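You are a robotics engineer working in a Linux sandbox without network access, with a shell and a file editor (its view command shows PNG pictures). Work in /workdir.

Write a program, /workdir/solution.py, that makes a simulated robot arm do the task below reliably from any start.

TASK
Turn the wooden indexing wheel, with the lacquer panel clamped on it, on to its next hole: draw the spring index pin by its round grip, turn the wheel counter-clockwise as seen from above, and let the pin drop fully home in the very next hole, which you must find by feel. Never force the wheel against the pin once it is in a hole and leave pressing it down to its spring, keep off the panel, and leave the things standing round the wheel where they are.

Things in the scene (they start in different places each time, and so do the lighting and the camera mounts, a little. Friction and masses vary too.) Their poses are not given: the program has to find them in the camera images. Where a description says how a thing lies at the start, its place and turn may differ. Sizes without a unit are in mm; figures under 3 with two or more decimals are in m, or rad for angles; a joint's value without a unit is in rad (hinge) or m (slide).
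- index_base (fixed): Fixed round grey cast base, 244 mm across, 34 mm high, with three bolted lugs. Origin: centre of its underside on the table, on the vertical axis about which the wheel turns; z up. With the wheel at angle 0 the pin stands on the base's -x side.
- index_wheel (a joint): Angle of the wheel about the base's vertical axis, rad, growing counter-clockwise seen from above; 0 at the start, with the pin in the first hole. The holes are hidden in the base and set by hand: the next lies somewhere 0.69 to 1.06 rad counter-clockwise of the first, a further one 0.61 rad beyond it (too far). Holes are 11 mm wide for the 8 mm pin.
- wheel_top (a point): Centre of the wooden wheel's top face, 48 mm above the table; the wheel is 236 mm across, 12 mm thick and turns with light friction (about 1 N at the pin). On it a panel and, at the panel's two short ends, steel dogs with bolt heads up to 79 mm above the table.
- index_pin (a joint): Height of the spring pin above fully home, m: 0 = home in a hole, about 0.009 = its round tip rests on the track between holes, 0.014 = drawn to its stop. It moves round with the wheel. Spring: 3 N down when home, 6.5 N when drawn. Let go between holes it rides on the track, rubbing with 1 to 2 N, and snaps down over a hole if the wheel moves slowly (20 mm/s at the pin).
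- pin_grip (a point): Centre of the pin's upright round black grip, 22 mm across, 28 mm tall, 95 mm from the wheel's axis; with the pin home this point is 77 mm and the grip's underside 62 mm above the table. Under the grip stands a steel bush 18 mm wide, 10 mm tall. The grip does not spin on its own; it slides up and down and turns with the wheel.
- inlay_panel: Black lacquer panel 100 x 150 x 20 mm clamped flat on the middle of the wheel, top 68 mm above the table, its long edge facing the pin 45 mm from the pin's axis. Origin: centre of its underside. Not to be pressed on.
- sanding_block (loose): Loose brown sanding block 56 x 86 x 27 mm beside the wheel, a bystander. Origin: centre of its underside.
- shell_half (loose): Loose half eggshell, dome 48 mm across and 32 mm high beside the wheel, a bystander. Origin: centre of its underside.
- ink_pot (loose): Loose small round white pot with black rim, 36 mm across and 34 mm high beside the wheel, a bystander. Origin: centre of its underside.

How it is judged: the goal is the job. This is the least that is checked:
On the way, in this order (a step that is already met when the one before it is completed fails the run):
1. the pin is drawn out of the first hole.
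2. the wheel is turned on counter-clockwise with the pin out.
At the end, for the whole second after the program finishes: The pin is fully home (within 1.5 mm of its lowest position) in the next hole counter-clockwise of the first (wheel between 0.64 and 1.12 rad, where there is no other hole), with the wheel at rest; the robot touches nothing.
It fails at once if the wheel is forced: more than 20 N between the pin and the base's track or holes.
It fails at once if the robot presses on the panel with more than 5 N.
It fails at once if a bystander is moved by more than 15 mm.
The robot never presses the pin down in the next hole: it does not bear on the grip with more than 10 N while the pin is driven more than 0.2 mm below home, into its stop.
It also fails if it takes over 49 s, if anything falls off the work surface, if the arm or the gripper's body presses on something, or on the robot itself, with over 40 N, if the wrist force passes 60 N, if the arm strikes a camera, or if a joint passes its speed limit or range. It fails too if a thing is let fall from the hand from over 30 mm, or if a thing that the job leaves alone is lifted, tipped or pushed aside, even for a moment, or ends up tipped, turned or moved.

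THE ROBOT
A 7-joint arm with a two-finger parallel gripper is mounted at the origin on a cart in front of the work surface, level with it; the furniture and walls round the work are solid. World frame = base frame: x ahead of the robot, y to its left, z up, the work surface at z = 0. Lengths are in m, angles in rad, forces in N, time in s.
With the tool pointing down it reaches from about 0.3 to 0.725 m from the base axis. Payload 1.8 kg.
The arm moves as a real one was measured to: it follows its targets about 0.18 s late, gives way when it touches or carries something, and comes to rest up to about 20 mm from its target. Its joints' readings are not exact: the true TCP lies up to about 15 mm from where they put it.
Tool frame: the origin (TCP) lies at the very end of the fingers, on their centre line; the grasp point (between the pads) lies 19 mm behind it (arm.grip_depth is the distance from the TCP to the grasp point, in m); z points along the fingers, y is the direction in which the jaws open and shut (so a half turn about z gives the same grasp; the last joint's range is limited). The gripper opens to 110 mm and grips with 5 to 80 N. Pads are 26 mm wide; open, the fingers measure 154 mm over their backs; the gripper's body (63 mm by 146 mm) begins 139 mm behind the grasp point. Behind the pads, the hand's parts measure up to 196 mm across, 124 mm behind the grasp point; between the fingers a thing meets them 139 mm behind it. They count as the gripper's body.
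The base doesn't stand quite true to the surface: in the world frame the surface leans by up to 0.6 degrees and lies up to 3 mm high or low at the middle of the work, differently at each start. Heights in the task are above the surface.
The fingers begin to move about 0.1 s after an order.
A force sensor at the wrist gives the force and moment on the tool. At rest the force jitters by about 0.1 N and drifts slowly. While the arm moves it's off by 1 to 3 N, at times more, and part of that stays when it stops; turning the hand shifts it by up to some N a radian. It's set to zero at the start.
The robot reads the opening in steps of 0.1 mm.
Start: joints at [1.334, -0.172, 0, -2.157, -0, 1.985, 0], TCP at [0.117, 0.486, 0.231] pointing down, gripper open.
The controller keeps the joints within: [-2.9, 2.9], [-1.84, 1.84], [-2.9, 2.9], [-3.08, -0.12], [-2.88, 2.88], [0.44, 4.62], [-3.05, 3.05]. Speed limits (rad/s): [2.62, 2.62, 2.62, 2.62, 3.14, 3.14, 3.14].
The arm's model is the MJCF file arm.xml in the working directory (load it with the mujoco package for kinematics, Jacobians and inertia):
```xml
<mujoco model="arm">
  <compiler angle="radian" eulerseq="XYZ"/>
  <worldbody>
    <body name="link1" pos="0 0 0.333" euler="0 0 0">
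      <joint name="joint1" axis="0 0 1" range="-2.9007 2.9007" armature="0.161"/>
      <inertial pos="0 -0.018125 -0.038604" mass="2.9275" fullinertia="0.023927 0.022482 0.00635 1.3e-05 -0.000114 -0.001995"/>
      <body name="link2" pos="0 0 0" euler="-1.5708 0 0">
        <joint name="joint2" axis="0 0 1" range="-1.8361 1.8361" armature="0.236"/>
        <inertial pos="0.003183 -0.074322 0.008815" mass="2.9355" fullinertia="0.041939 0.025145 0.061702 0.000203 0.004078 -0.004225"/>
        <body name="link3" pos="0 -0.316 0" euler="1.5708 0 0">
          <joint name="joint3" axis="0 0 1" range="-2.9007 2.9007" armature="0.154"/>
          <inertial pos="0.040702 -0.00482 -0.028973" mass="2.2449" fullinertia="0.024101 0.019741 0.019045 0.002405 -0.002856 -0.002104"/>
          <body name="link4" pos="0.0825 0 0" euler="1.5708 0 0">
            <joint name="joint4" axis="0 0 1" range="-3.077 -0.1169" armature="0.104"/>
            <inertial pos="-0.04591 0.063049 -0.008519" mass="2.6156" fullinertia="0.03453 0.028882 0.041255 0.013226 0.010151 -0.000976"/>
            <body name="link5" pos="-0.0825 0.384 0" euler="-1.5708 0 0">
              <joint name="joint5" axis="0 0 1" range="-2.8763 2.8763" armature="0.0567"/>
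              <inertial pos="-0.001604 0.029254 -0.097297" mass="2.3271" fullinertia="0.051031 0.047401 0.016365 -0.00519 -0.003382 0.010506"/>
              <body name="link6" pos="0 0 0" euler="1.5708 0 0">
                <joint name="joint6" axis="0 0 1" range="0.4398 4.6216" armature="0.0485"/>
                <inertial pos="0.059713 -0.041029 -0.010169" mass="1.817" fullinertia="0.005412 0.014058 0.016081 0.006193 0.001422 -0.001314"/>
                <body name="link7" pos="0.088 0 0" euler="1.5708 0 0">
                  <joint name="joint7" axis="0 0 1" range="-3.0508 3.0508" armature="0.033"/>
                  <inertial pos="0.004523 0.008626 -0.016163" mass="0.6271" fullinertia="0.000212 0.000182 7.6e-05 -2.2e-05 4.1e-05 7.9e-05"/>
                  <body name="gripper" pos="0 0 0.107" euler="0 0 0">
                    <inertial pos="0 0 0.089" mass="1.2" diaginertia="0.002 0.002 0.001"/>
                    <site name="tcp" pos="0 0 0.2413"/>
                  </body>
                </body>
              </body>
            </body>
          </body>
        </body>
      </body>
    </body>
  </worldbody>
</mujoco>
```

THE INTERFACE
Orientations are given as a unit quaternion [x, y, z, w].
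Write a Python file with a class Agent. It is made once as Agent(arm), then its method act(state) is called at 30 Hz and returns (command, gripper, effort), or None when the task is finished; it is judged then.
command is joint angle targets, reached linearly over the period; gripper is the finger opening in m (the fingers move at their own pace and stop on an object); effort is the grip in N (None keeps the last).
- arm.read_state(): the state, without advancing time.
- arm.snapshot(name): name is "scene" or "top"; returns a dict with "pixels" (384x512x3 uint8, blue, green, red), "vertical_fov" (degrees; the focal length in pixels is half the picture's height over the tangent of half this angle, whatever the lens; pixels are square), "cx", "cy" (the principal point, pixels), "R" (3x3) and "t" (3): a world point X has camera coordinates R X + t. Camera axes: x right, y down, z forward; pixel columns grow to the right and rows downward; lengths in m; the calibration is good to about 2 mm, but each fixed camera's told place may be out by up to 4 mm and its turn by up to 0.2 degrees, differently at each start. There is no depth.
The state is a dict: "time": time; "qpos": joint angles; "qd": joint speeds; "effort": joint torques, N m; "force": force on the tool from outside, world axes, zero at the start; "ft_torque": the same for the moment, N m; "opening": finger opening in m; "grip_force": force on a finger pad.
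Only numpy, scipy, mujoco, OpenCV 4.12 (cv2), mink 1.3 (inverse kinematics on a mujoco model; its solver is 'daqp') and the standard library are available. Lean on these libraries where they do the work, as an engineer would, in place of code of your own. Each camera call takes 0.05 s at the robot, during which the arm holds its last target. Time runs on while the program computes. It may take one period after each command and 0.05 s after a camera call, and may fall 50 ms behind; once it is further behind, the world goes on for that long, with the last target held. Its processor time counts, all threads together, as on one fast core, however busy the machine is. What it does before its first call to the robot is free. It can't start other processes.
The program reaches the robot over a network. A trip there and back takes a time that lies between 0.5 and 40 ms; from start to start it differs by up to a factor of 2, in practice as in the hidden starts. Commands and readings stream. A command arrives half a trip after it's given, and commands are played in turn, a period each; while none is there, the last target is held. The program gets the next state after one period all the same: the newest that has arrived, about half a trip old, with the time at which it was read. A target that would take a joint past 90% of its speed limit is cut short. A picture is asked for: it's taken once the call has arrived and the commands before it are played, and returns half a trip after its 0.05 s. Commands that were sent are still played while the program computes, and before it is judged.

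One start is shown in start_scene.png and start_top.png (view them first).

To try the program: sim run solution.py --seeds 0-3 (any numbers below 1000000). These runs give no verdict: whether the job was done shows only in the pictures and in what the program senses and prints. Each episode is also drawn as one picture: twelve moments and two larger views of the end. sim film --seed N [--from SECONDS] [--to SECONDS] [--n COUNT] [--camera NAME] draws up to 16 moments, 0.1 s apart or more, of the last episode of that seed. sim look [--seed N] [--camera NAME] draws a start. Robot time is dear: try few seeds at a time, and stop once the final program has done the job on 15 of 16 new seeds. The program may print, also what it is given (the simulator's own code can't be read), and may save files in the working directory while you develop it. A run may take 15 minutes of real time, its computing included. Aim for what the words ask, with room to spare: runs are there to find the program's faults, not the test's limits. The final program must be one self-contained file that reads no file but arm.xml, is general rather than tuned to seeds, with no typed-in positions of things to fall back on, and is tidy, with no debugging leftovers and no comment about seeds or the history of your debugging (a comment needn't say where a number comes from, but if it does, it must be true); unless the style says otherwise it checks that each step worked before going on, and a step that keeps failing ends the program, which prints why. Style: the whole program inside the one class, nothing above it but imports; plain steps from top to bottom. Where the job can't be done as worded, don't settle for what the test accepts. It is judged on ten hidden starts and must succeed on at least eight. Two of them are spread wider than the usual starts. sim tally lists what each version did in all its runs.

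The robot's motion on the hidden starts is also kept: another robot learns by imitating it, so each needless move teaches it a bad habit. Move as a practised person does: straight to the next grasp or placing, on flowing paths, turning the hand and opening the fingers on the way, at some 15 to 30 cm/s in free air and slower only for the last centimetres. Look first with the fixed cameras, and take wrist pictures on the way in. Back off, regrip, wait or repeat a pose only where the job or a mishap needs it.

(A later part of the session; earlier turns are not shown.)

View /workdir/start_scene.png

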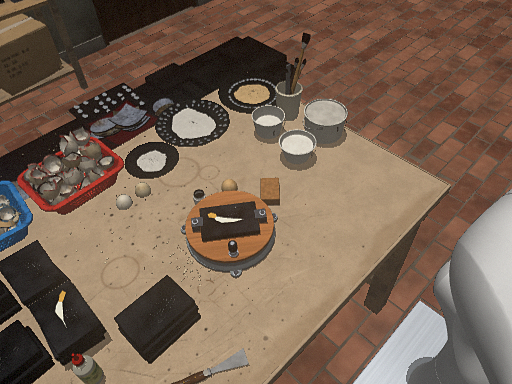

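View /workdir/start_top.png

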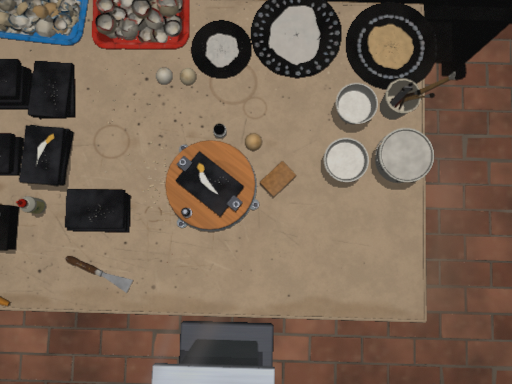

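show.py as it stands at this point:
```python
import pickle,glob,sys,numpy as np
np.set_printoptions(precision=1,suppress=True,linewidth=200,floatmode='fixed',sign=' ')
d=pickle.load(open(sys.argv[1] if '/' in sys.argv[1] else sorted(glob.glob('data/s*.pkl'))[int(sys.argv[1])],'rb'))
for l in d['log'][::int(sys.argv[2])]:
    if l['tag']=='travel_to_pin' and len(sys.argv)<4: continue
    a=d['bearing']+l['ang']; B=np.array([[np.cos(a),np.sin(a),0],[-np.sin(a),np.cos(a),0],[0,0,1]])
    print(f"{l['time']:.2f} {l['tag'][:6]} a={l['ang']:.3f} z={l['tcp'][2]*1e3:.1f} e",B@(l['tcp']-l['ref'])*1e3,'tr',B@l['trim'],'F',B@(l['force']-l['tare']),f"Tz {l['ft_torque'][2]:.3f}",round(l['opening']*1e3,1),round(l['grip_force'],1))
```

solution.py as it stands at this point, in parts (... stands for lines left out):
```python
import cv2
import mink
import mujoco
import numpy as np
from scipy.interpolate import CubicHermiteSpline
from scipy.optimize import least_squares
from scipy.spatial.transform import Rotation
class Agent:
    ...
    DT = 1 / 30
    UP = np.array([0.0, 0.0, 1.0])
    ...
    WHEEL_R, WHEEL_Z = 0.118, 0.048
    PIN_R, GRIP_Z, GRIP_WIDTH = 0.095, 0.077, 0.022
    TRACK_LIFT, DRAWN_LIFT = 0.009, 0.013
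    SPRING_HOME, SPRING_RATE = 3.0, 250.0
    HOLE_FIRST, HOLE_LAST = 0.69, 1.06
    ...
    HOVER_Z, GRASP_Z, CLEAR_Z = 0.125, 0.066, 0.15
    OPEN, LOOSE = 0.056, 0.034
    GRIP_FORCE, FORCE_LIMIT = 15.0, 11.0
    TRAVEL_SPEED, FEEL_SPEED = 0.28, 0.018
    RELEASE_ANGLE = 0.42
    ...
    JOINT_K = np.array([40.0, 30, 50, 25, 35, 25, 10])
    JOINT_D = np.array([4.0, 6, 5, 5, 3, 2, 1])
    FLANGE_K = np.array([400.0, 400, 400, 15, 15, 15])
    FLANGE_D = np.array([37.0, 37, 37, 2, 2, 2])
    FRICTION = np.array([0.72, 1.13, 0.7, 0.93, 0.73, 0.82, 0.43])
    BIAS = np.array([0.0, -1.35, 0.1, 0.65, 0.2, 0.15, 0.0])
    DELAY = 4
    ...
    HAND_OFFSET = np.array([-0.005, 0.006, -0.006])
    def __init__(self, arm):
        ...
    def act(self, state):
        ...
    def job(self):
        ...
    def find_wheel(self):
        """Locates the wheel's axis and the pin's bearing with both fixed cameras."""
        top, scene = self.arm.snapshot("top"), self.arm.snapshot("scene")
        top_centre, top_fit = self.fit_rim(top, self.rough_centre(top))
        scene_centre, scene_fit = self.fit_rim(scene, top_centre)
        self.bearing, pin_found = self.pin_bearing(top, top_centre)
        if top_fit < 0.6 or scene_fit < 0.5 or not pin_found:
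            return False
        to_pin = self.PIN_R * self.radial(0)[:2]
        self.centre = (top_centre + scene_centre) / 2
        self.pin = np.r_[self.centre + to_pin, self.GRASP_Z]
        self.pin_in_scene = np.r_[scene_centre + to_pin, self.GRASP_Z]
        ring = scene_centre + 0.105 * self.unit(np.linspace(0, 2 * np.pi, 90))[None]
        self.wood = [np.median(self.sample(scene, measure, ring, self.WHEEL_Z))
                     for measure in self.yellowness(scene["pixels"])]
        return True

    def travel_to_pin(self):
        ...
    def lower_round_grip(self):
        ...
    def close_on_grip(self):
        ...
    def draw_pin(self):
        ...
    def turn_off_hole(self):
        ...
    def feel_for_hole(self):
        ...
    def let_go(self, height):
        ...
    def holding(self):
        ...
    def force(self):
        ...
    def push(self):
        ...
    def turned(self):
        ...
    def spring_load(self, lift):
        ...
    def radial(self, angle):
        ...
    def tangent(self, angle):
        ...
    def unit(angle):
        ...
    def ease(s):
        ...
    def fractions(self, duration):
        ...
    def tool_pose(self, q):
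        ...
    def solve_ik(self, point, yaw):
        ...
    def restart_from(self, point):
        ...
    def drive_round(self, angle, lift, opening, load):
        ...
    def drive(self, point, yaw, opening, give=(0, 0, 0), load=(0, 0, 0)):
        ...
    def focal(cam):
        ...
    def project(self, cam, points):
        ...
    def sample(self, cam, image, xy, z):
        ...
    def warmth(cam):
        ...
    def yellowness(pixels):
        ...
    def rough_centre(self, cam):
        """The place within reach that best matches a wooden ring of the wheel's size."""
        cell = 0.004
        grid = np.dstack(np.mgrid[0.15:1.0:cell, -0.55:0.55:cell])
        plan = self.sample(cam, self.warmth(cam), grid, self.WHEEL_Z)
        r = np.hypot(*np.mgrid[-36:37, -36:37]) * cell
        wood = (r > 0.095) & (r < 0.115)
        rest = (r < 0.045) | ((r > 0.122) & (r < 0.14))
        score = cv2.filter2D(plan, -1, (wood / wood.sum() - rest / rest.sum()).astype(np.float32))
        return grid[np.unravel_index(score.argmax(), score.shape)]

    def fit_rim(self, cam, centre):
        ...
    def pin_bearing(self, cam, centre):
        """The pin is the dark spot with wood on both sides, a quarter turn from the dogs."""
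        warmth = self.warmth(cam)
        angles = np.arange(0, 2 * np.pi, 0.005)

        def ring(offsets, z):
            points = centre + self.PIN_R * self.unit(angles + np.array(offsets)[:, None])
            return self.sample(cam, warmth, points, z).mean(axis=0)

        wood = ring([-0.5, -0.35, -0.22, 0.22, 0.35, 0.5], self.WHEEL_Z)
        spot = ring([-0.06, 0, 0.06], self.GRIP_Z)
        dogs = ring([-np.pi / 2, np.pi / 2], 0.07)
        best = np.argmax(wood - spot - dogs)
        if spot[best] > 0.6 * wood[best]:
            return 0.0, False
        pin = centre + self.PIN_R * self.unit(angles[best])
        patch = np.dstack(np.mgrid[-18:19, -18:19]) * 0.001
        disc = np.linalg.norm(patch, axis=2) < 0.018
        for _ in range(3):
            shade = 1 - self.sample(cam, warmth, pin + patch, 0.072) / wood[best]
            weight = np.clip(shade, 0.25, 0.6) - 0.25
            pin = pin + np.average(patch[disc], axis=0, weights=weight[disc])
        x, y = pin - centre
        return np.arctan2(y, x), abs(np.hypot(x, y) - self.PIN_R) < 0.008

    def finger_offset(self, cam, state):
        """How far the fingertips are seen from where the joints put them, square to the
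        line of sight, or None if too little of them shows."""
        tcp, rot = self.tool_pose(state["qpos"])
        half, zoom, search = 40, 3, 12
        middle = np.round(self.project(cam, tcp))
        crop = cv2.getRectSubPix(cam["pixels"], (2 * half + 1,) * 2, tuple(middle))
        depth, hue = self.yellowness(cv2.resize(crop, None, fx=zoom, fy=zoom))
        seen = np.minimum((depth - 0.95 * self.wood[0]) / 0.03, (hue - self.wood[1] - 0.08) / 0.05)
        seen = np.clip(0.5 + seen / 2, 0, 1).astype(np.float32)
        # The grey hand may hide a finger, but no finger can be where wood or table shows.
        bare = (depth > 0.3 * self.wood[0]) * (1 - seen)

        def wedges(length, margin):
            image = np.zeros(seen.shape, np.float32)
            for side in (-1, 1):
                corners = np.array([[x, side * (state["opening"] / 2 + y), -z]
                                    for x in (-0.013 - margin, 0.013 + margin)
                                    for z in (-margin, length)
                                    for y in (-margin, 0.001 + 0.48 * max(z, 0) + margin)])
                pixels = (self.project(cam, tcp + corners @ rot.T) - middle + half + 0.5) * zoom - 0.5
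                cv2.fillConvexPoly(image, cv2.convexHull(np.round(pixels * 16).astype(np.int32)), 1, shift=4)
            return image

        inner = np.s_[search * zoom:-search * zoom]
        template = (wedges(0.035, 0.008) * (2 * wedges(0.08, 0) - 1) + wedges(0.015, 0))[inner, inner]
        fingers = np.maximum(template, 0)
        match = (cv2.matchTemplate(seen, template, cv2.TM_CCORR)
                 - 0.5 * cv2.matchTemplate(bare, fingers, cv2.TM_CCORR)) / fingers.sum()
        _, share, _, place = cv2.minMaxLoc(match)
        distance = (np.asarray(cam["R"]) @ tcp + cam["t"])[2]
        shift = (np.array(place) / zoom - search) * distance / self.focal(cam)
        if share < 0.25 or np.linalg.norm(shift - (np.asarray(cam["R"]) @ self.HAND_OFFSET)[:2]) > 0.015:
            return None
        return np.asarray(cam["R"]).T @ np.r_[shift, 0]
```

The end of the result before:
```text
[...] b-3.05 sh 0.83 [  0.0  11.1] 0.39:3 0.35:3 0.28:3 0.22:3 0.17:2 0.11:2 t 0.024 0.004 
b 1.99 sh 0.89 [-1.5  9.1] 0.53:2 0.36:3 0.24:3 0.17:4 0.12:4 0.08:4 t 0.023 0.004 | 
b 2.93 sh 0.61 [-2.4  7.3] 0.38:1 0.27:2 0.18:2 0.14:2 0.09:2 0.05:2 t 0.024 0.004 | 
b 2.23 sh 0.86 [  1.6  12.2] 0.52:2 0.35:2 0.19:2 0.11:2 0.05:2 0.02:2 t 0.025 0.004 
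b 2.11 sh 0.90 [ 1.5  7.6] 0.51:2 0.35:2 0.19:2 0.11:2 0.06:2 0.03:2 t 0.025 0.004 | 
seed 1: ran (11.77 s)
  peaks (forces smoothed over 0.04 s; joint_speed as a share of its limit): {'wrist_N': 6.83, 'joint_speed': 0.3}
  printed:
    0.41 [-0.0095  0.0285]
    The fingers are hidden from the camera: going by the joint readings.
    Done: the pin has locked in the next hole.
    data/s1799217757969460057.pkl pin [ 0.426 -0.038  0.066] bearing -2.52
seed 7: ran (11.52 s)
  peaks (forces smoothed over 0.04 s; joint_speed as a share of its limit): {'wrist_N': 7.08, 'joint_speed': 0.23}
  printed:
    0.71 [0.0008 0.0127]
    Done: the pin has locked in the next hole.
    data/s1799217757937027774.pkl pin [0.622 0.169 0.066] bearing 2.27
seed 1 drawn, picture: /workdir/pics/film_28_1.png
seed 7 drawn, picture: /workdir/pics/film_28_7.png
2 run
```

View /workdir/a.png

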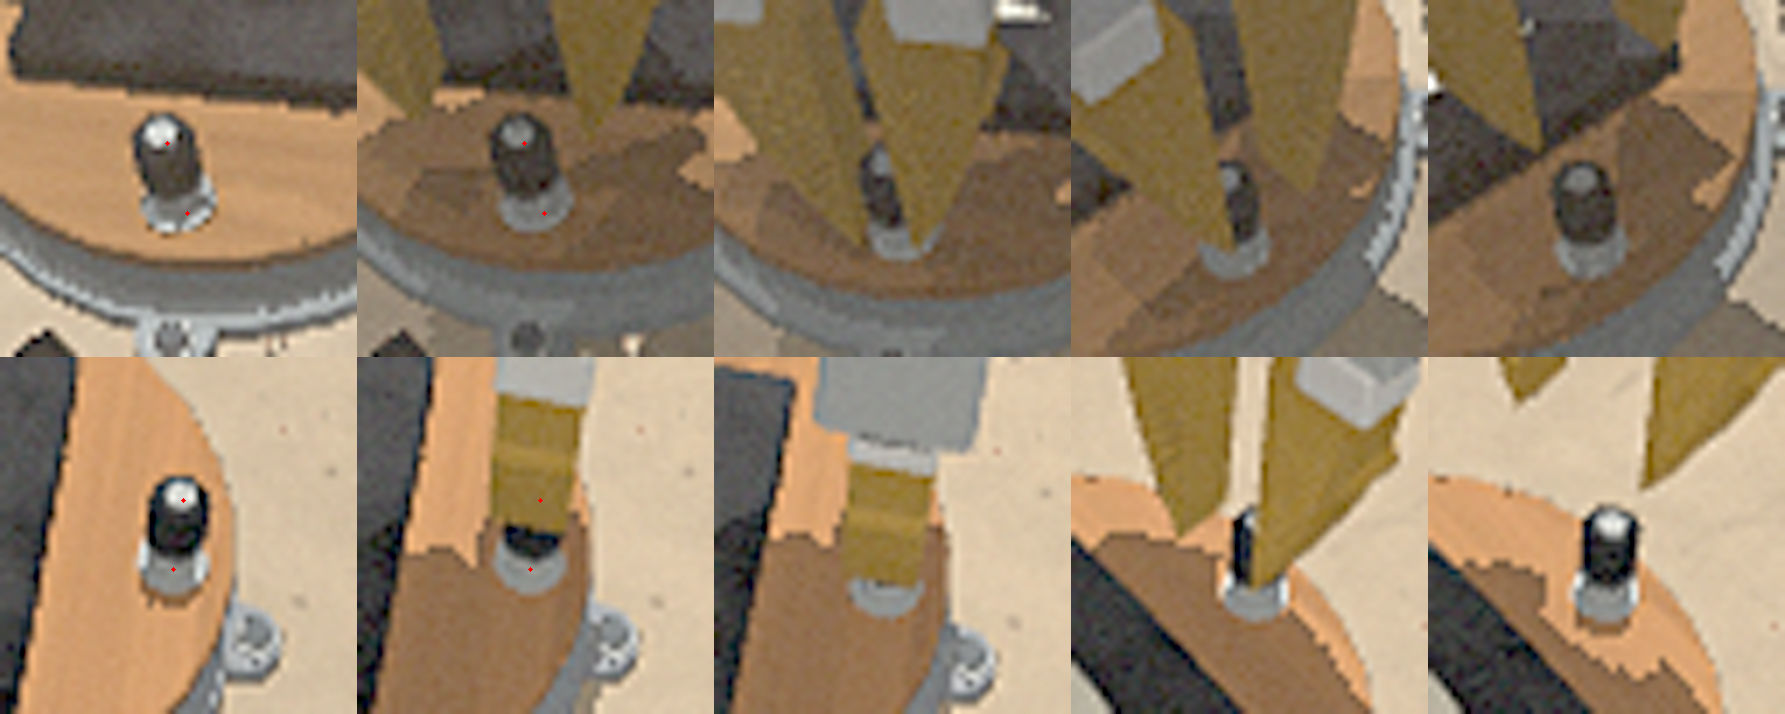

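```bash
cd /workdir; python - <<'E'
s=open('solution.py').read()
def R(a,b):
    global s
    assert s.count(a)==1,a
    s=s.replace(a,b)
R("def wedges(length, margin):","def wedges(length, margin, sides=(-1, 1)):")
R("for side in (-1, 1):","for side in sides:")
R("""        inner = np.s_[search * zoom:-search * zoom]
        template = (wedges(0.035, 0.008) * (2 * wedges(0.08, 0) - 1) + wedges(0.015, 0))[inner, inner]
""","""        # The fingers' ends in a clear border; the tips and the nearer finger count most.
        near = -1 if (np.asarray(cam["R"]) @ rot[:, 1])[2] > 0 else 1
        template = wedges(0.035, 0.008) * (2 * wedges(0.08, 0) - 1) + wedges(0.015, 0)
        template *= 1 + 1.5 * wedges(0.035, 0.008, [near])
        inner = np.s_[search * zoom:-search * zoom]
        template = template[inner, inner]
""")
open('solution.py','w').write(s)
E
python t2.py 16 2>&1| cut -c1-85
```

```text
b-2.52 sh 0.58 [-6.3  8.7] 0.58:0 0.56:0 0.55:0 0.49:0 0.42:0 0.35:1 t 0.021 0.004 | 
b 1.68 sh 0.86 [-3.3 14.8] 0.62:2 0.52:3 0.39:4 0.32:5 0.25:5 0.16:6 t 0.022 0.004 | 
b 1.36 sh 0.83 [  4.1  11.4] 0.62:2 0.56:2 0.49:2 0.41:3 0.33:2 0.26:3 t 0.020 0.004 
b-2.52 sh 0.58 [-6.3  8.7] 0.58:0 0.56:0 0.55:0 0.49:0 0.42:0 0.35:1 t 0.019 0.004 | 
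b 2.95 sh 0.81 [-3.3  9.1] 0.58:1 0.42:1 0.30:1 0.22:1 0.14:1 0.07:1 t 0.023 0.004 | 
b 2.21 sh 0.78 [-4.2  7.5] 0.48:2 0.34:2 0.19:3 0.12:2 0.06:2 0.02:1 t 0.023 0.004 | 
b 2.11 sh 0.69 [ 1.5  9.3] 0.48:2 0.36:2 0.24:2 0.16:2 0.10:2 0.05:2 t 0.020 0.004 | 
b 2.60 sh 0.61 [-5.1  6.8] 0.41:2 0.30:1 0.17:2 0.10:2 0.05:1 0.01:1 t 0.019 0.004 | 
b 2.27 sh 0.72 [  0.8  13.5] 0.45:2 0.31:3 0.18:4 0.11:3 0.05:2 0.01:2 t 0.020 0.004 
b-3.05 sh 0.82 [-2.4 10.3] 0.59:1 0.55:1 0.47:1 0.38:1 0.30:1 0.22:1 t 0.023 0.004 | 
b 1.99 sh 0.88 [-1.5  9.1] 0.64:2 0.48:3 0.34:3 0.26:4 0.19:4 0.12:4 t 0.018 0.003 | 
b 2.93 sh 0.65 [-4.0  6.5] 0.50:1 0.37:1 0.27:1 0.21:1 0.14:1 0.07:1 t 0.020 0.004 | 
b 2.23 sh 0.89 [  1.6  13.0] 0.52:2 0.36:2 0.20:3 0.11:2 0.05:2 0.02:1 t 0.023 0.004 
b 2.11 sh 0.91 [ 1.5  7.6] 0.58:2 0.42:2 0.26:2 0.17:2 0.10:2 0.05:2 t 0.022 0.004 | 
b 2.27 sh 0.72 [  0.8  13.5] 0.45:2 0.31:3 0.18:4 0.11:3 0.05:2 0.01:2 t 0.022 0.004 
b-2.52 sh 0.59 [-6.3  9.5] 0.59:0 0.57:0 0.55:1 0.50:0 0.43:0 0.36:0 t 0.020 0.004 |
```

```bash
cd /workdir; cat > t4.py <<'E'
import pickle,glob,numpy as np
src=open('solution.py').read().replace("        return grid[np.unravel","        self.sc=score;self.g=grid\n        return grid[np.unravel").replace("        if top_fit <","        self.q=(top_fit,scene_fit)\n        if top_fit <").replace("        if spot[best] >","        self.sw=spot[best]/wood[best]; v=wood-spot-dogs; self.pm=(v[best],v[np.abs((angles-angles[best]+np.pi)%(2*np.pi)-np.pi)>.3].max())\n        if spot[best] >"); exec(src)
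class Arm:
    def snapshot(s,n): return s.p[0 if n=='top' else 1][1]
for f in sorted(glob.glob('data/s*.pkl'))[-16:]:
    d=pickle.load(open(f,'rb')); a=Arm(); a.p=d['pics']; A=Agent(a); A.find_wheel()
    far=np.linalg.norm(A.g-A.centre,axis=2)>.08; s=np.where(far,A.sc,-1)
    print(round(A.sc.max(),2),round(s.max(),2),A.g[np.unravel_index(s.argmax(),s.shape)].round(2),np.round(A.q,2),round(A.sw,2),np.round(A.pm,2),np.round(A.wood,2))
E
python t4.py; sed -n 1,235p solution.py
```

```text
0.28 0.12 [0.87 0.47] [1.   0.92] 0.01 [0.43 0.21] [0.14 0.41]
0.29 0.07 [ 0.5  -0.27] [1.   0.94] 0.01 [0.42 0.19] [0.14 0.45]
0.27 0.07 [0.9  0.29] [1.   0.95] -0.02 [0.41 0.21] [0.12 0.42]
0.28 0.12 [0.87 0.47] [1.   0.92] 0.01 [0.43 0.21] [0.14 0.41]
0.27 0.1 [0.87 0.45] [1.   0.82] -0.03 [0.4  0.21] [0.13 0.45]
0.29 0.1 [0.87 0.45] [1.   0.91] -0.02 [0.44 0.23] [0.14 0.44]
0.28 0.12 [0.87 0.47] [1.   0.99] -0.05 [0.44 0.22] [0.13 0.43]
0.23 0.08 [0.87 0.47] [1.   0.92] 0.08 [0.33 0.16] [0.13 0.45]
0.28 0.08 [0.87 0.45] [1.   0.85] -0.02 [0.43 0.24] [0.13 0.43]
0.3 0.08 [0.73 0.  ] [1.  0.9] -0.04 [0.46 0.23] [0.14 0.45]
0.23 0.08 [0.87 0.47] [1.   0.99] 0.01 [0.39 0.2 ] [0.12 0.41]
0.29 0.12 [0.87 0.45] [1.   0.87] -0.05 [0.48 0.25] [0.13 0.42]
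0.28 0.12 [0.87 0.48] [1.   0.88] -0.03 [0.41 0.22] [0.14 0.44]
0.28 0.08 [0.9  0.29] [1.   0.89] -0.0 [0.4  0.19] [0.13 0.43]
0.28 0.08 [0.87 0.45] [1.   0.85] -0.02 [0.43 0.24] [0.13 0.43]
0.28 0.12 [0.87 0.47] [1.   0.92] 0.01 [0.43 0.21] [0.14 0.41]
import cv2
import mink
import mujoco
import numpy as np
from scipy.interpolate import CubicHermiteSpline
from scipy.optimize import least_squares
from scipy.spatial.transform import Rotation


class Agent:
    """Draws the index pin, turns the wheel off its hole, sets the pin down on the
    track and pushes it on slowly with one finger until it is felt to lock."""

    DT = 1 / 30
    UP = np.array([0.0, 0.0, 1.0])

    # The wheel and its pin (m, rad, N).
    WHEEL_R, WHEEL_Z = 0.118, 0.048
    PIN_R, GRIP_Z, GRIP_WIDTH = 0.095, 0.077, 0.022
    TRACK_LIFT, DRAWN_LIFT = 0.009, 0.013
    SPRING_HOME, SPRING_RATE = 3.0, 250.0
    HOLE_FIRST, HOLE_LAST = 0.69, 1.06

    # The hand: fingertip heights, jaw openings, forces and speeds.
    HOVER_Z, GRASP_Z, CLEAR_Z = 0.125, 0.066, 0.15
    OPEN, LOOSE = 0.056, 0.034
    GRIP_FORCE, FORCE_LIMIT = 15.0, 11.0
    TRAVEL_SPEED, FEEL_SPEED = 0.28, 0.018
    RELEASE_ANGLE = 0.42

    # The arm's servo as identified: joint and flange stiffness and damping,
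    # joint friction and standing torque (N m), and delay in periods.
    JOINT_K = np.array([40.0, 30, 50, 25, 35, 25, 10])
    JOINT_D = np.array([4.0, 6, 5, 5, 3, 2, 1])
    FLANGE_K = np.array([400.0, 400, 400, 15, 15, 15])
    FLANGE_D = np.array([37.0, 37, 37, 2, 2, 2])
    FRICTION = np.array([0.72, 1.13, 0.7, 0.93, 0.73, 0.82, 0.43])
    BIAS = np.array([0.0, -1.35, 0.1, 0.65, 0.2, 0.15, 0.0])
    DELAY = 4
    # Typical offset of the true fingertips from where the joint readings put them.
    HAND_OFFSET = np.array([-0.005, 0.006, -0.006])

    def __init__(self, arm):
        self.arm = arm
        cv2.setNumThreads(1)
        self.model = mujoco.MjModel.from_xml_path("arm.xml")
        self.data = mujoco.MjData(self.model)
        self.config = mink.Configuration(self.model)
        self.tool_task = mink.FrameTask("tcp", "site", position_cost=1.0, orientation_cost=0.5)
        self.elbow_task = mink.PostureTask(self.model, cost=[0, 0, 0.05, 0, 0, 0, 0])
        self.elbow_task.set_target(np.zeros(7))
        self.limits = [mink.ConfigurationLimit(self.model)]
        self.trim = self.free_trim = np.zeros(3)
        self.steps = self.job()

    def act(self, state):
        self.state = state
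        self.tcp = self.tool_pose(state["qpos"])[0]
        return next(self.steps, None)

    # ---------------------------------------------------------------- the job

    def job(self):
        self.config.update(self.state["qpos"])
        rot = self.tool_pose(self.state["qpos"])[1]
        self.yaw = np.arctan2(rot[1, 0], rot[0, 0])
        self.restart_from(self.tcp)

        for _ in range(3):
            if self.find_wheel():
                break
        else:
            print("Stopped: the wheel and its pin were not found in the pictures.")
            return

        yield from self.travel_to_pin()

        for _ in range(3):
            fault = yield from self.lower_round_grip()
            fault = fault or (yield from self.close_on_grip())
            fault = fault or (yield from self.draw_pin())
            if not fault:
                break
            print(f"Backing off: {fault}.")
            yield from self.let_go(self.HOVER_Z)
        else:
            print("Stopped: the pin could not be drawn in three tries.")
            return

        fault = yield from self.turn_off_hole()
        fault = fault or (yield from self.feel_for_hole())
        stuck = yield from self.let_go(self.CLEAR_Z)
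        if fault or stuck:
            print(f"Stopped: {fault or stuck}.")
        else:
            print("Done: the pin has locked in the next hole.")

    def find_wheel(self):
        """Locates the wheel's axis and the pin's bearing with both fixed cameras."""
        top, scene = self.arm.snapshot("top"), self.arm.snapshot("scene")
        top_centre, top_fit = self.fit_rim(top, self.rough_centre(top))
        scene_centre, scene_fit = self.fit_rim(scene, top_centre)
        self.bearing, pin_found = self.pin_bearing(top, top_centre)
        if top_fit < 0.6 or scene_fit < 0.5 or not pin_found:
            return False
        to_pin = self.PIN_R * self.radial(0)[:2]
        self.centre = (top_centre + scene_centre) / 2
        self.pin = np.r_[self.centre + to_pin, self.GRASP_Z]
        self.pin_in_scene = np.r_[scene_centre + to_pin, self.GRASP_Z]
        ring = scene_centre + 0.105 * self.unit(np.linspace(0, 2 * np.pi, 90))[None]
        self.wood = [np.median(self.sample(scene, measure, ring, self.WHEEL_Z))
                     for measure in self.yellowness(scene["pixels"])]
        return True

    def travel_to_pin(self):
        """One curve to just above the pin, the jaws turning to lie along the pin's path."""
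        start, hover = self.target, np.r_[(self.pin - self.HAND_OFFSET)[:2], self.HOVER_Z]
        heading = np.arctan2(hover[1], hover[0])
        wrist = (heading - self.bearing + 1.3) % np.pi - 1.3  # leaves the last joint room for the turn
        self.grasp_yaw = heading - wrist
        corner = np.r_[hover[:2] + 0.15 * (start - hover)[:2], start[2]]
        s = np.linspace(0, 1, 60)[:, None]
        curve = (1 - s) ** 2 * start + 2 * s * (1 - s) * corner + s ** 2 * hover
        along = np.r_[0, np.cumsum(np.linalg.norm(np.diff(curve, axis=0), axis=1))]
        ramp, start_yaw = 0.6, self.yaw
        duration = along[-1] / self.TRAVEL_SPEED + ramp
        t = self.fractions(duration) * duration
        speed = self.ease(t / ramp) * self.ease((duration - t) / ramp)
        for done in np.cumsum(speed) / speed.sum():
            point = [np.interp(done * along[-1], along, axis) for axis in curve.T]
            yield self.drive(point, start_yaw + done * (self.grasp_yaw - start_yaw), self.OPEN)

    def lower_round_grip(self):
        """Lines the fingers up with the pin as the scene camera sees both, on the way down."""
        for _ in range(self.DELAY - 1):
            yield self.drive(self.target, self.yaw, self.OPEN)
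        cam = self.arm.snapshot("scene")
        offset = self.finger_offset(cam, self.arm.read_state())
        goal = self.pin - self.HAND_OFFSET
        if offset is None:
            print("The fingers are hidden from the camera: going by the joint readings.")
        else:
            sight = self.pin + np.asarray(cam["R"]).T @ cam["t"]
            sight /= np.linalg.norm(sight)
            shift = self.pin_in_scene - offset - goal
            goal += shift - sight * (sight @ shift)
        start, rest = self.target, self.state["force"]
        for s in self.fractions(0.9):
            share = self.ease(np.array([1.5 * s, 1.5 * s, s]))
            yield self.drive(start + share * (goal - start), self.grasp_yaw, self.OPEN)
            if np.linalg.norm(self.state["force"] - rest) > 8:
                return "the fingers met something on the way down"

    def close_on_grip(self):
        """Closes gently, so that a finger that arrives first only draws the hand over."""
        for s in self.fractions(0.7):
            if s < 0.3:
                self.tare = self.state["force"]
            opening = np.interp(s, [0, 0.2, 0.85], [self.OPEN, 0.04, 0.012])
            yield self.drive(self.target, self.yaw, opening, give=self.tangent(0) * (s > 0.3))
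        for _ in range(15):
            if self.holding() and self.state["grip_force"] > 0.6 * self.GRIP_FORCE:
                self.restart_from(self.tcp)
                self.centre = (self.tcp - self.PIN_R * self.radial(0))[:2]
                self.home_z, self.free_trim = self.tcp[2], self.trim
                return None
            yield self.drive(self.target, self.yaw, 0.0, give=self.tangent(0))
        return "the jaws did not close on the grip"

    def draw_pin(self):
        for t in self.fractions(2.0) * 2.0:
            lift = self.DRAWN_LIFT * self.ease(t / 0.5)
            yield self.drive_round(0.0, lift, 0.0, self.spring_load(lift))
            risen, pull = self.tcp[2] - self.home_z, -self.force()[2]
            if not self.holding():
                return "the grip slipped out of the jaws"
            if pull > self.FORCE_LIMIT + 3:
                return "the pin would not draw"
            if risen > self.TRACK_LIFT + 0.002 and pull > self.SPRING_HOME:
                return None
        return "the pin's spring was not felt"

    def turn_off_hole(self):
        """Turns well short of the nearest place for a hole and sets the pin on the track."""
        duration = 1.1
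        rate = self.FEEL_SPEED / self.PIN_R * duration
        sweep = CubicHermiteSpline([0, 1], [0, self.RELEASE_ANGLE], [0, rate])
        for s in self.fractions(duration):
            angle = float(sweep(s))
            lift = np.interp(s, [0.7, 1], [self.DRAWN_LIFT, self.TRACK_LIFT])
            yield self.drive_round(angle, lift, 0.0, self.spring_load(lift) + self.tangent(angle))
            if self.push() > self.FORCE_LIMIT:
                return "the wheel would not turn"
        if not self.holding() or self.turned() < self.RELEASE_ANGLE / 2:
            return "the wheel did not follow the hand"

    def feel_for_hole(self):
        """Pushes the grip on with the rear finger, the jaws loose so that the pin is free to
        drop. As it drops the push dips; once it is in, the hand gains no more ground.
        If no dip was felt, it takes a firmer push to be sure."""
        slack = (self.LOOSE - self.GRIP_WIDTH) / 2 / self.PIN_R
        step = self.FEEL_SPEED / self.PIN_R * self.DT
        angles, pushes = [], []
        for n, angle in enumerate(np.arange(self.RELEASE_ANGLE + step, self.HOLE_LAST + 0.3, step)):
            angle += slack * self.ease(n / 12)
            load = 2.5 * self.ease((n - 7) / 6) * self.tangent(angle)
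            self.trim = self.free_trim
            yield self.drive_round(angle, self.TRACK_LIFT, self.LOOSE, load)
            in_range = self.turned() > self.HOLE_FIRST - 0.02
            if self.push() > self.FORCE_LIMIT:
                return None if in_range else "the wheel jammed short of the next hole"
            if self.turned() > self.HOLE_LAST + slack + 0.12:
                break
            if n < 14:
                continue
            angles.append(self.turned())
            pushes.append(2 * self.state["grip_force"])  # the reading is the mean of the two pads
            if in_range and len(pushes) > 20:
                sliding = np.median(pushes[:-15])
                dipped = np.convolve(pushes[-30:], np.ones(3) / 3, "valid").min() < 0.5 * sliding
                stalled = angles[-1] - angles[-9] < 0.3 * 8 * step
                if stalled and np.mean(pushes[-3:]) > sliding + (1.0 if dipped else 4.5):
                    return None
        return "no hole was felt"

    def let_go(self, height):
        """Takes the load off the pin, opens the jaws and rises clear."""
        self.restart_from(self.tcp)
        self.trim = self.free_trim
        for _ in range(30):
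            yield self.drive(self.target, self.yaw, self.OPEN)
            if self.state["opening"] > self.OPEN - 0.012:
                break
        else:
            return "the jaws would not open"
```

```bash
cd /workdir; sed -i 's/# the reading is the mean of the two pads/# a push on one pad alone reads half/' solution.py; sim run solution.py --seeds 100-107
```

```text
seed 100: ran (13.13 s)
  peaks (forces smoothed over 0.04 s; joint_speed as a share of its limit): {'wrist_N': 7.11, 'joint_speed': 0.24}
  printed:
    Done: the pin has locked in the next hole.
seed 101: ran (12.23 s)
  peaks (forces smoothed over 0.04 s; joint_speed as a share of its limit): {'wrist_N': 7.1, 'joint_speed': 0.26}
  printed:
    Done: the pin has locked in the next hole.
seed 102: ran (11.94 s)
  peaks (forces smoothed over 0.04 s; joint_speed as a share of its limit): {'wrist_N': 6.74, 'joint_speed': 0.26}
  printed:
    Done: the pin has locked in the next hole.
seed 103: ran (13.51 s)
  peaks (forces smoothed over 0.04 s; joint_speed as a share of its limit): {'wrist_N': 8.56, 'joint_speed': 0.26}
  printed:
    Done: the pin has locked in the next hole.
seed 104: ran (11.8 s)
  peaks (forces smoothed over 0.04 s; joint_speed as a share of its limit): {'wrist_N': 7.11, 'joint_speed': 0.23}
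  printed:
    Done: the pin has locked in the next hole.
seed 105: ran (11.38 s)
  peaks (forces smoothed over 0.04 s; joint_speed as a share of its limit): {'wrist_N': 6.76, 'joint_speed': 0.27}
  printed:
    Done: the pin has locked in the next hole.
seed 106: ran (11.8 s)
  peaks (forces smoothed over 0.04 s; joint_speed as a share of its limit): {'wrist_N': 7.01, 'joint_speed': 0.25}
  printed:
    Done: the pin has locked in the next hole.
seed 107: ran (12.51 s)
  peaks (forces smoothed over 0.04 s; joint_speed as a share of its limit): {'wrist_N': 7.02, 'joint_speed': 0.25}
  printed:
    Done: the pin has locked in the next hole.
seed 100 drawn, picture: /workdir/pics/film_36_100.png
seed 101 drawn, picture: /workdir/pics/film_36_101.png
seed 102 drawn, picture: /workdir/pics/film_36_102.png
seed 103 drawn, picture: /workdir/pics/film_36_103.png
seed 104 drawn, picture: /workdir/pics/film_36_104.png
seed 105 drawn, picture: /workdir/pics/film_36_105.png
seed 106 drawn, picture: /workdir/pics/film_36_106.png
seed 107 drawn, picture: /workdir/pics/film_36_107.png
8 run
```

```bash
cd /workdir; sim run solution.py --seeds 108-115 | grep -v drawn; cat > ends.py <<'E'
import cv2,glob,numpy as np
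T=[]
for s in range(100,116):
    im=cv2.imread(sorted(glob.glob(f'pics/film_*_{s}.png'))[-1]); e=im[675:,600:]; f=im[:225,:300]
    b,g,r=cv2.split(f.astype('f4')); m=((r-b)/(r+b+20)>.36)&(g>.5*r)&(g<.72*r); m[:95]=0; m[175:]=0; m[:,:90]=0; m[:,195:]=0
    y,x=np.nonzero(m); cx,cy=int(np.median(x)*2),int(np.median(y)*2)
    a=cv2.resize(cv2.resize(f,None,fx=2,fy=2,interpolation=2)[cy-60:cy+60,cx-70:cx+70],(140,120))
    t=cv2.resize(e[cy-60:cy+60,cx-70:cx+70],None,fx=3.4,fy=3.4,interpolation=2); t=(255*(t/255)**.7).astype('u1'); t[:120,:140]=a
    cv2.putText(t,str(s),(400,20),0,.6,(0,0,255),2); T.append(t)
cv2.imwrite('a.png',np.vstack([np.hstack(T[i:i+4]) for i in range(0,16,4)]))
E
python ends.py
```

View /workdir/a.png

```text
seed 108: ran (11.51 s)
  peaks (forces smoothed over 0.04 s; joint_speed as a share of its limit): {'wrist_N': 7.04, 'joint_speed': 0.23}
  printed:
    Done: the pin has locked in the next hole.
seed 109: ran (12.24 s)
  peaks (forces smoothed over 0.04 s; joint_speed as a share of its limit): {'wrist_N': 7.02, 'joint_speed': 0.24}
  printed:
    Done: the pin has locked in the next hole.
seed 110: ran (11.77 s)
  peaks (forces smoothed over 0.04 s; joint_speed as a share of its limit): {'wrist_N': 6.88, 'joint_speed': 0.26}
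  printed:
    Done: the pin has locked in the next hole.
seed 111: ran (11.37 s)
  peaks (forces smoothed over 0.04 s; joint_speed as a share of its limit): {'wrist_N': 6.98, 'joint_speed': 0.26}
  printed:
    Done: the pin has locked in the next hole.
seed 112: ran (10.74 s)
  peaks (forces smoothed over 0.04 s; joint_speed as a share of its limit): {'wrist_N': 7.28, 'joint_speed': 0.26}
  printed:
    Done: the pin has locked in the next hole.
seed 113: ran (12.35 s)
  peaks (forces smoothed over 0.04 s; joint_speed as a share of its limit): {'wrist_N': 6.96, 'joint_speed': 0.3}
  printed:
    Done: the pin has locked in the next hole.
seed 114: ran (13.0 s)
  peaks (forces smoothed over 0.04 s; joint_speed as a share of its limit): {'wrist_N': 8.02, 'joint_speed': 0.26}
  printed:
    Done: the pin has locked in the next hole.
seed 115: ran (11.57 s)
  peaks (forces smoothed over 0.04 s; joint_speed as a share of its limit): {'wrist_N': 7.54, 'joint_speed': 0.24}
  printed:
    Done: the pin has locked in the next hole.
8 run
```

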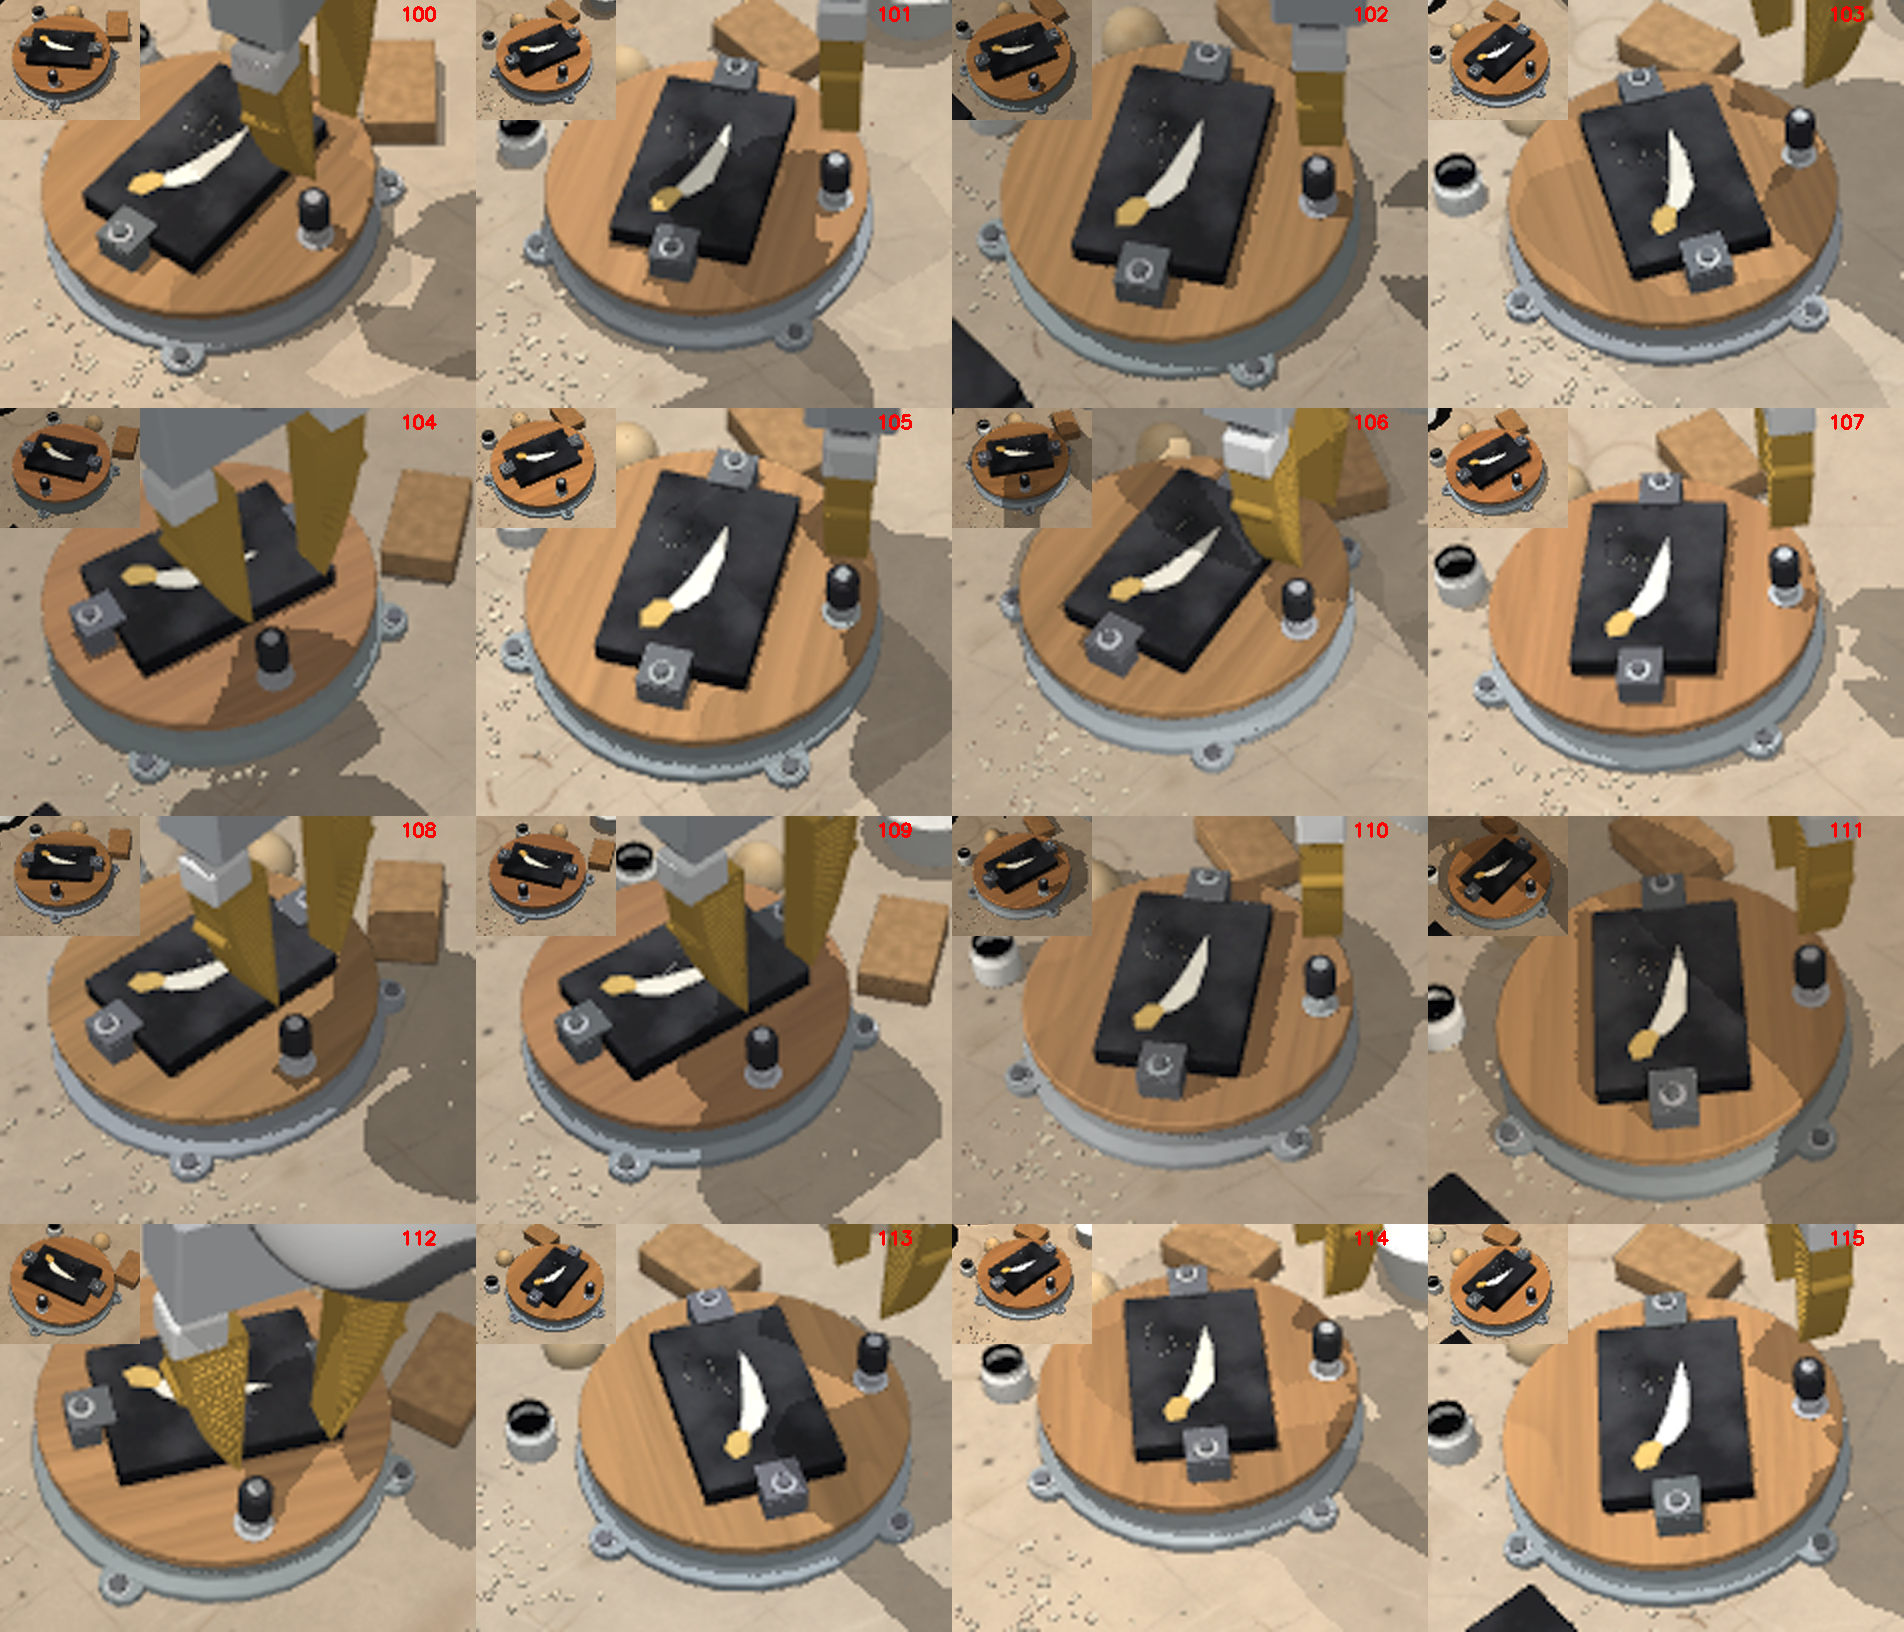

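```bash
cd /workdir; sim film --seed 112 --from 7.0 --to 9.2 --n 4 --camera scene; sim tally; python -m pyflakes solution.py 2>/dev/null; mkdir -p dev; mv base.py ctl.py e1*.py e2*.py grab.py id*.py t[1-4].py v*.py show.py plot.py ends.py mkdev.py dev.py dev2.py a.png b.png data dev/; ls . ; ls -t pics | head -1; cp pics/$(ls -t pics | head -1) dev/drop.png
```

View /workdir/dev/drop.png

```text
picture: /workdir/pics/part_0_112.png
version 1, grab.py: 6 runs, on seeds 0-5; peak wrist force 0 N, highest fall 0 mm, largest shift of a thing to be left alone 0 mm
version 2, e1.py: 3 runs, on seeds 0-2; peak wrist force 1 N, highest fall 0 mm, largest shift of a thing to be left alone 0 mm
version 3, e2.py: 3 runs, on seeds 3-5; peak wrist force 16 N, highest fall 0 mm, largest shift of a thing to be left alone 0 mm
version 4, dev.py: 3 runs, on seeds 0-2; peak wrist force 11 N, highest fall 0 mm, largest shift of a thing to be left alone 0 mm
version 5, dev.py: 5 runs, on seeds 1,3-6; peak wrist force 9 N, highest fall 0 mm, largest shift of a thing to be left alone 0 mm
version 6, dev.py: 6 runs, on seeds 7-12; peak wrist force 7 N, highest fall 0 mm, largest shift of a thing to be left alone 0 mm
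version 7, dev2.py: 2 runs, on seeds 1,7; peak wrist force 7 N, highest fall 0 mm, largest shift of a thing to be left alone 0 mm
version 8, solution.py as it stands: 16 runs, on seeds 100-115; peak wrist force 9 N, highest fall 0 mm, largest shift of a thing to be left alone 0 mm
arm.xml
dev
pics
solution.py
start_scene.png
start_top.png
part_0_112.png
```

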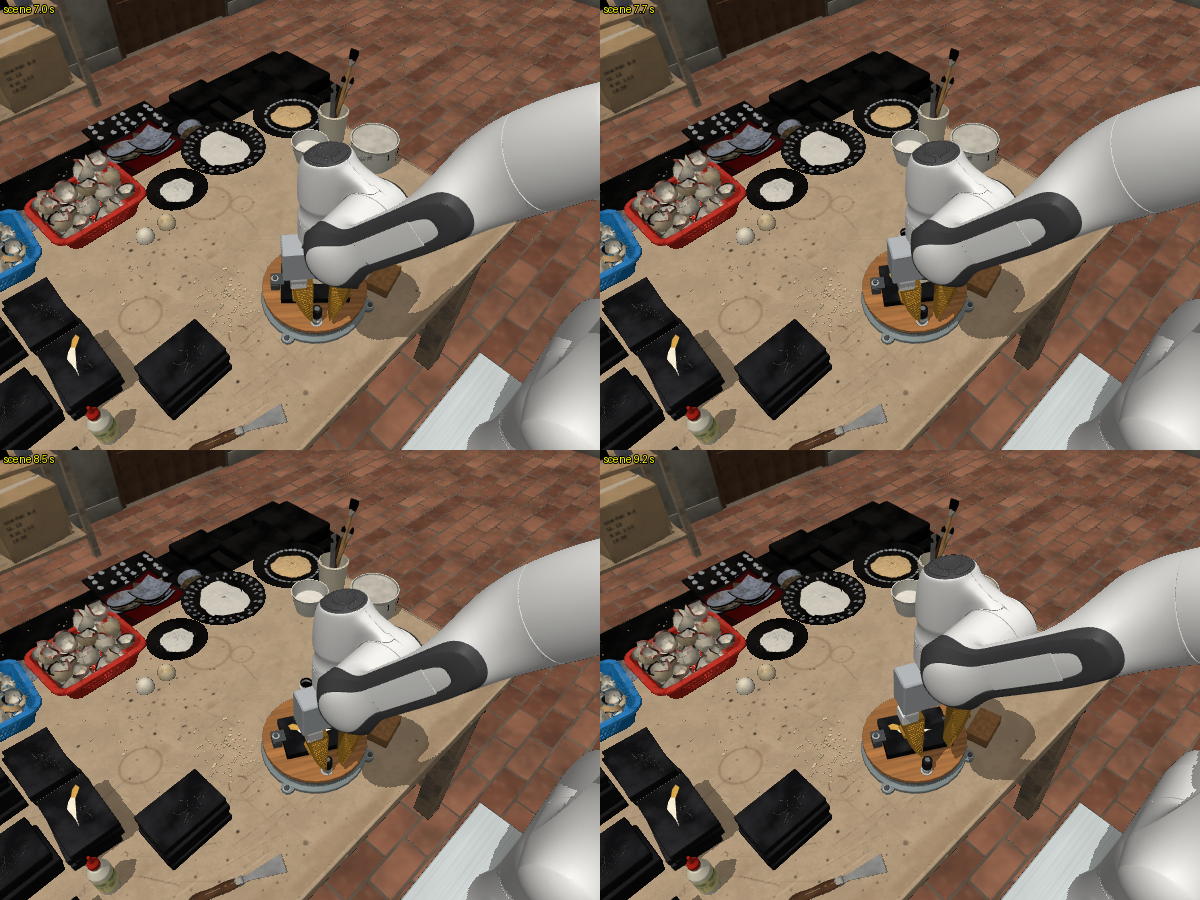

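```bash
cd /workdir; python -c "
import cv2,numpy as np
im=cv2.imread('dev/drop.png')
cv2.imwrite('dev/z.png',np.hstack([cv2.resize(im[y-20:y+20,x-20:x+20],None,fx=8,fy=8,interpolation=2) for x,y in((317,316),(922,316),(327,766),(927,766))]))"
```

View /workdir/dev/z.png

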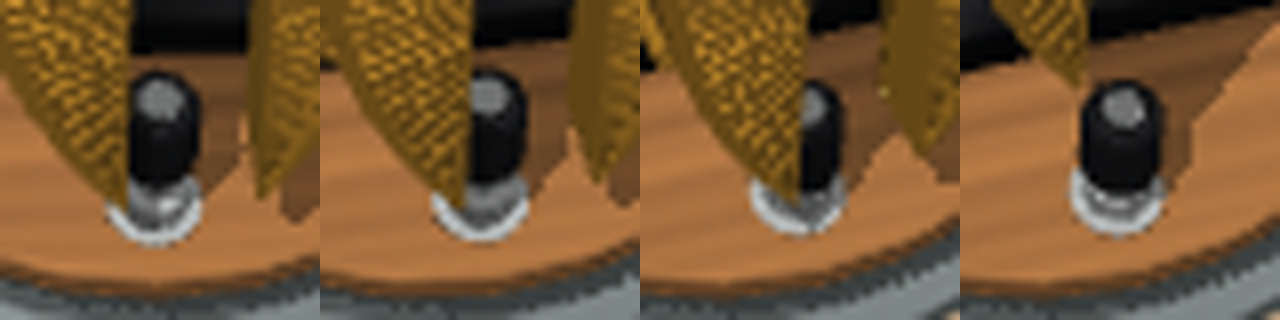

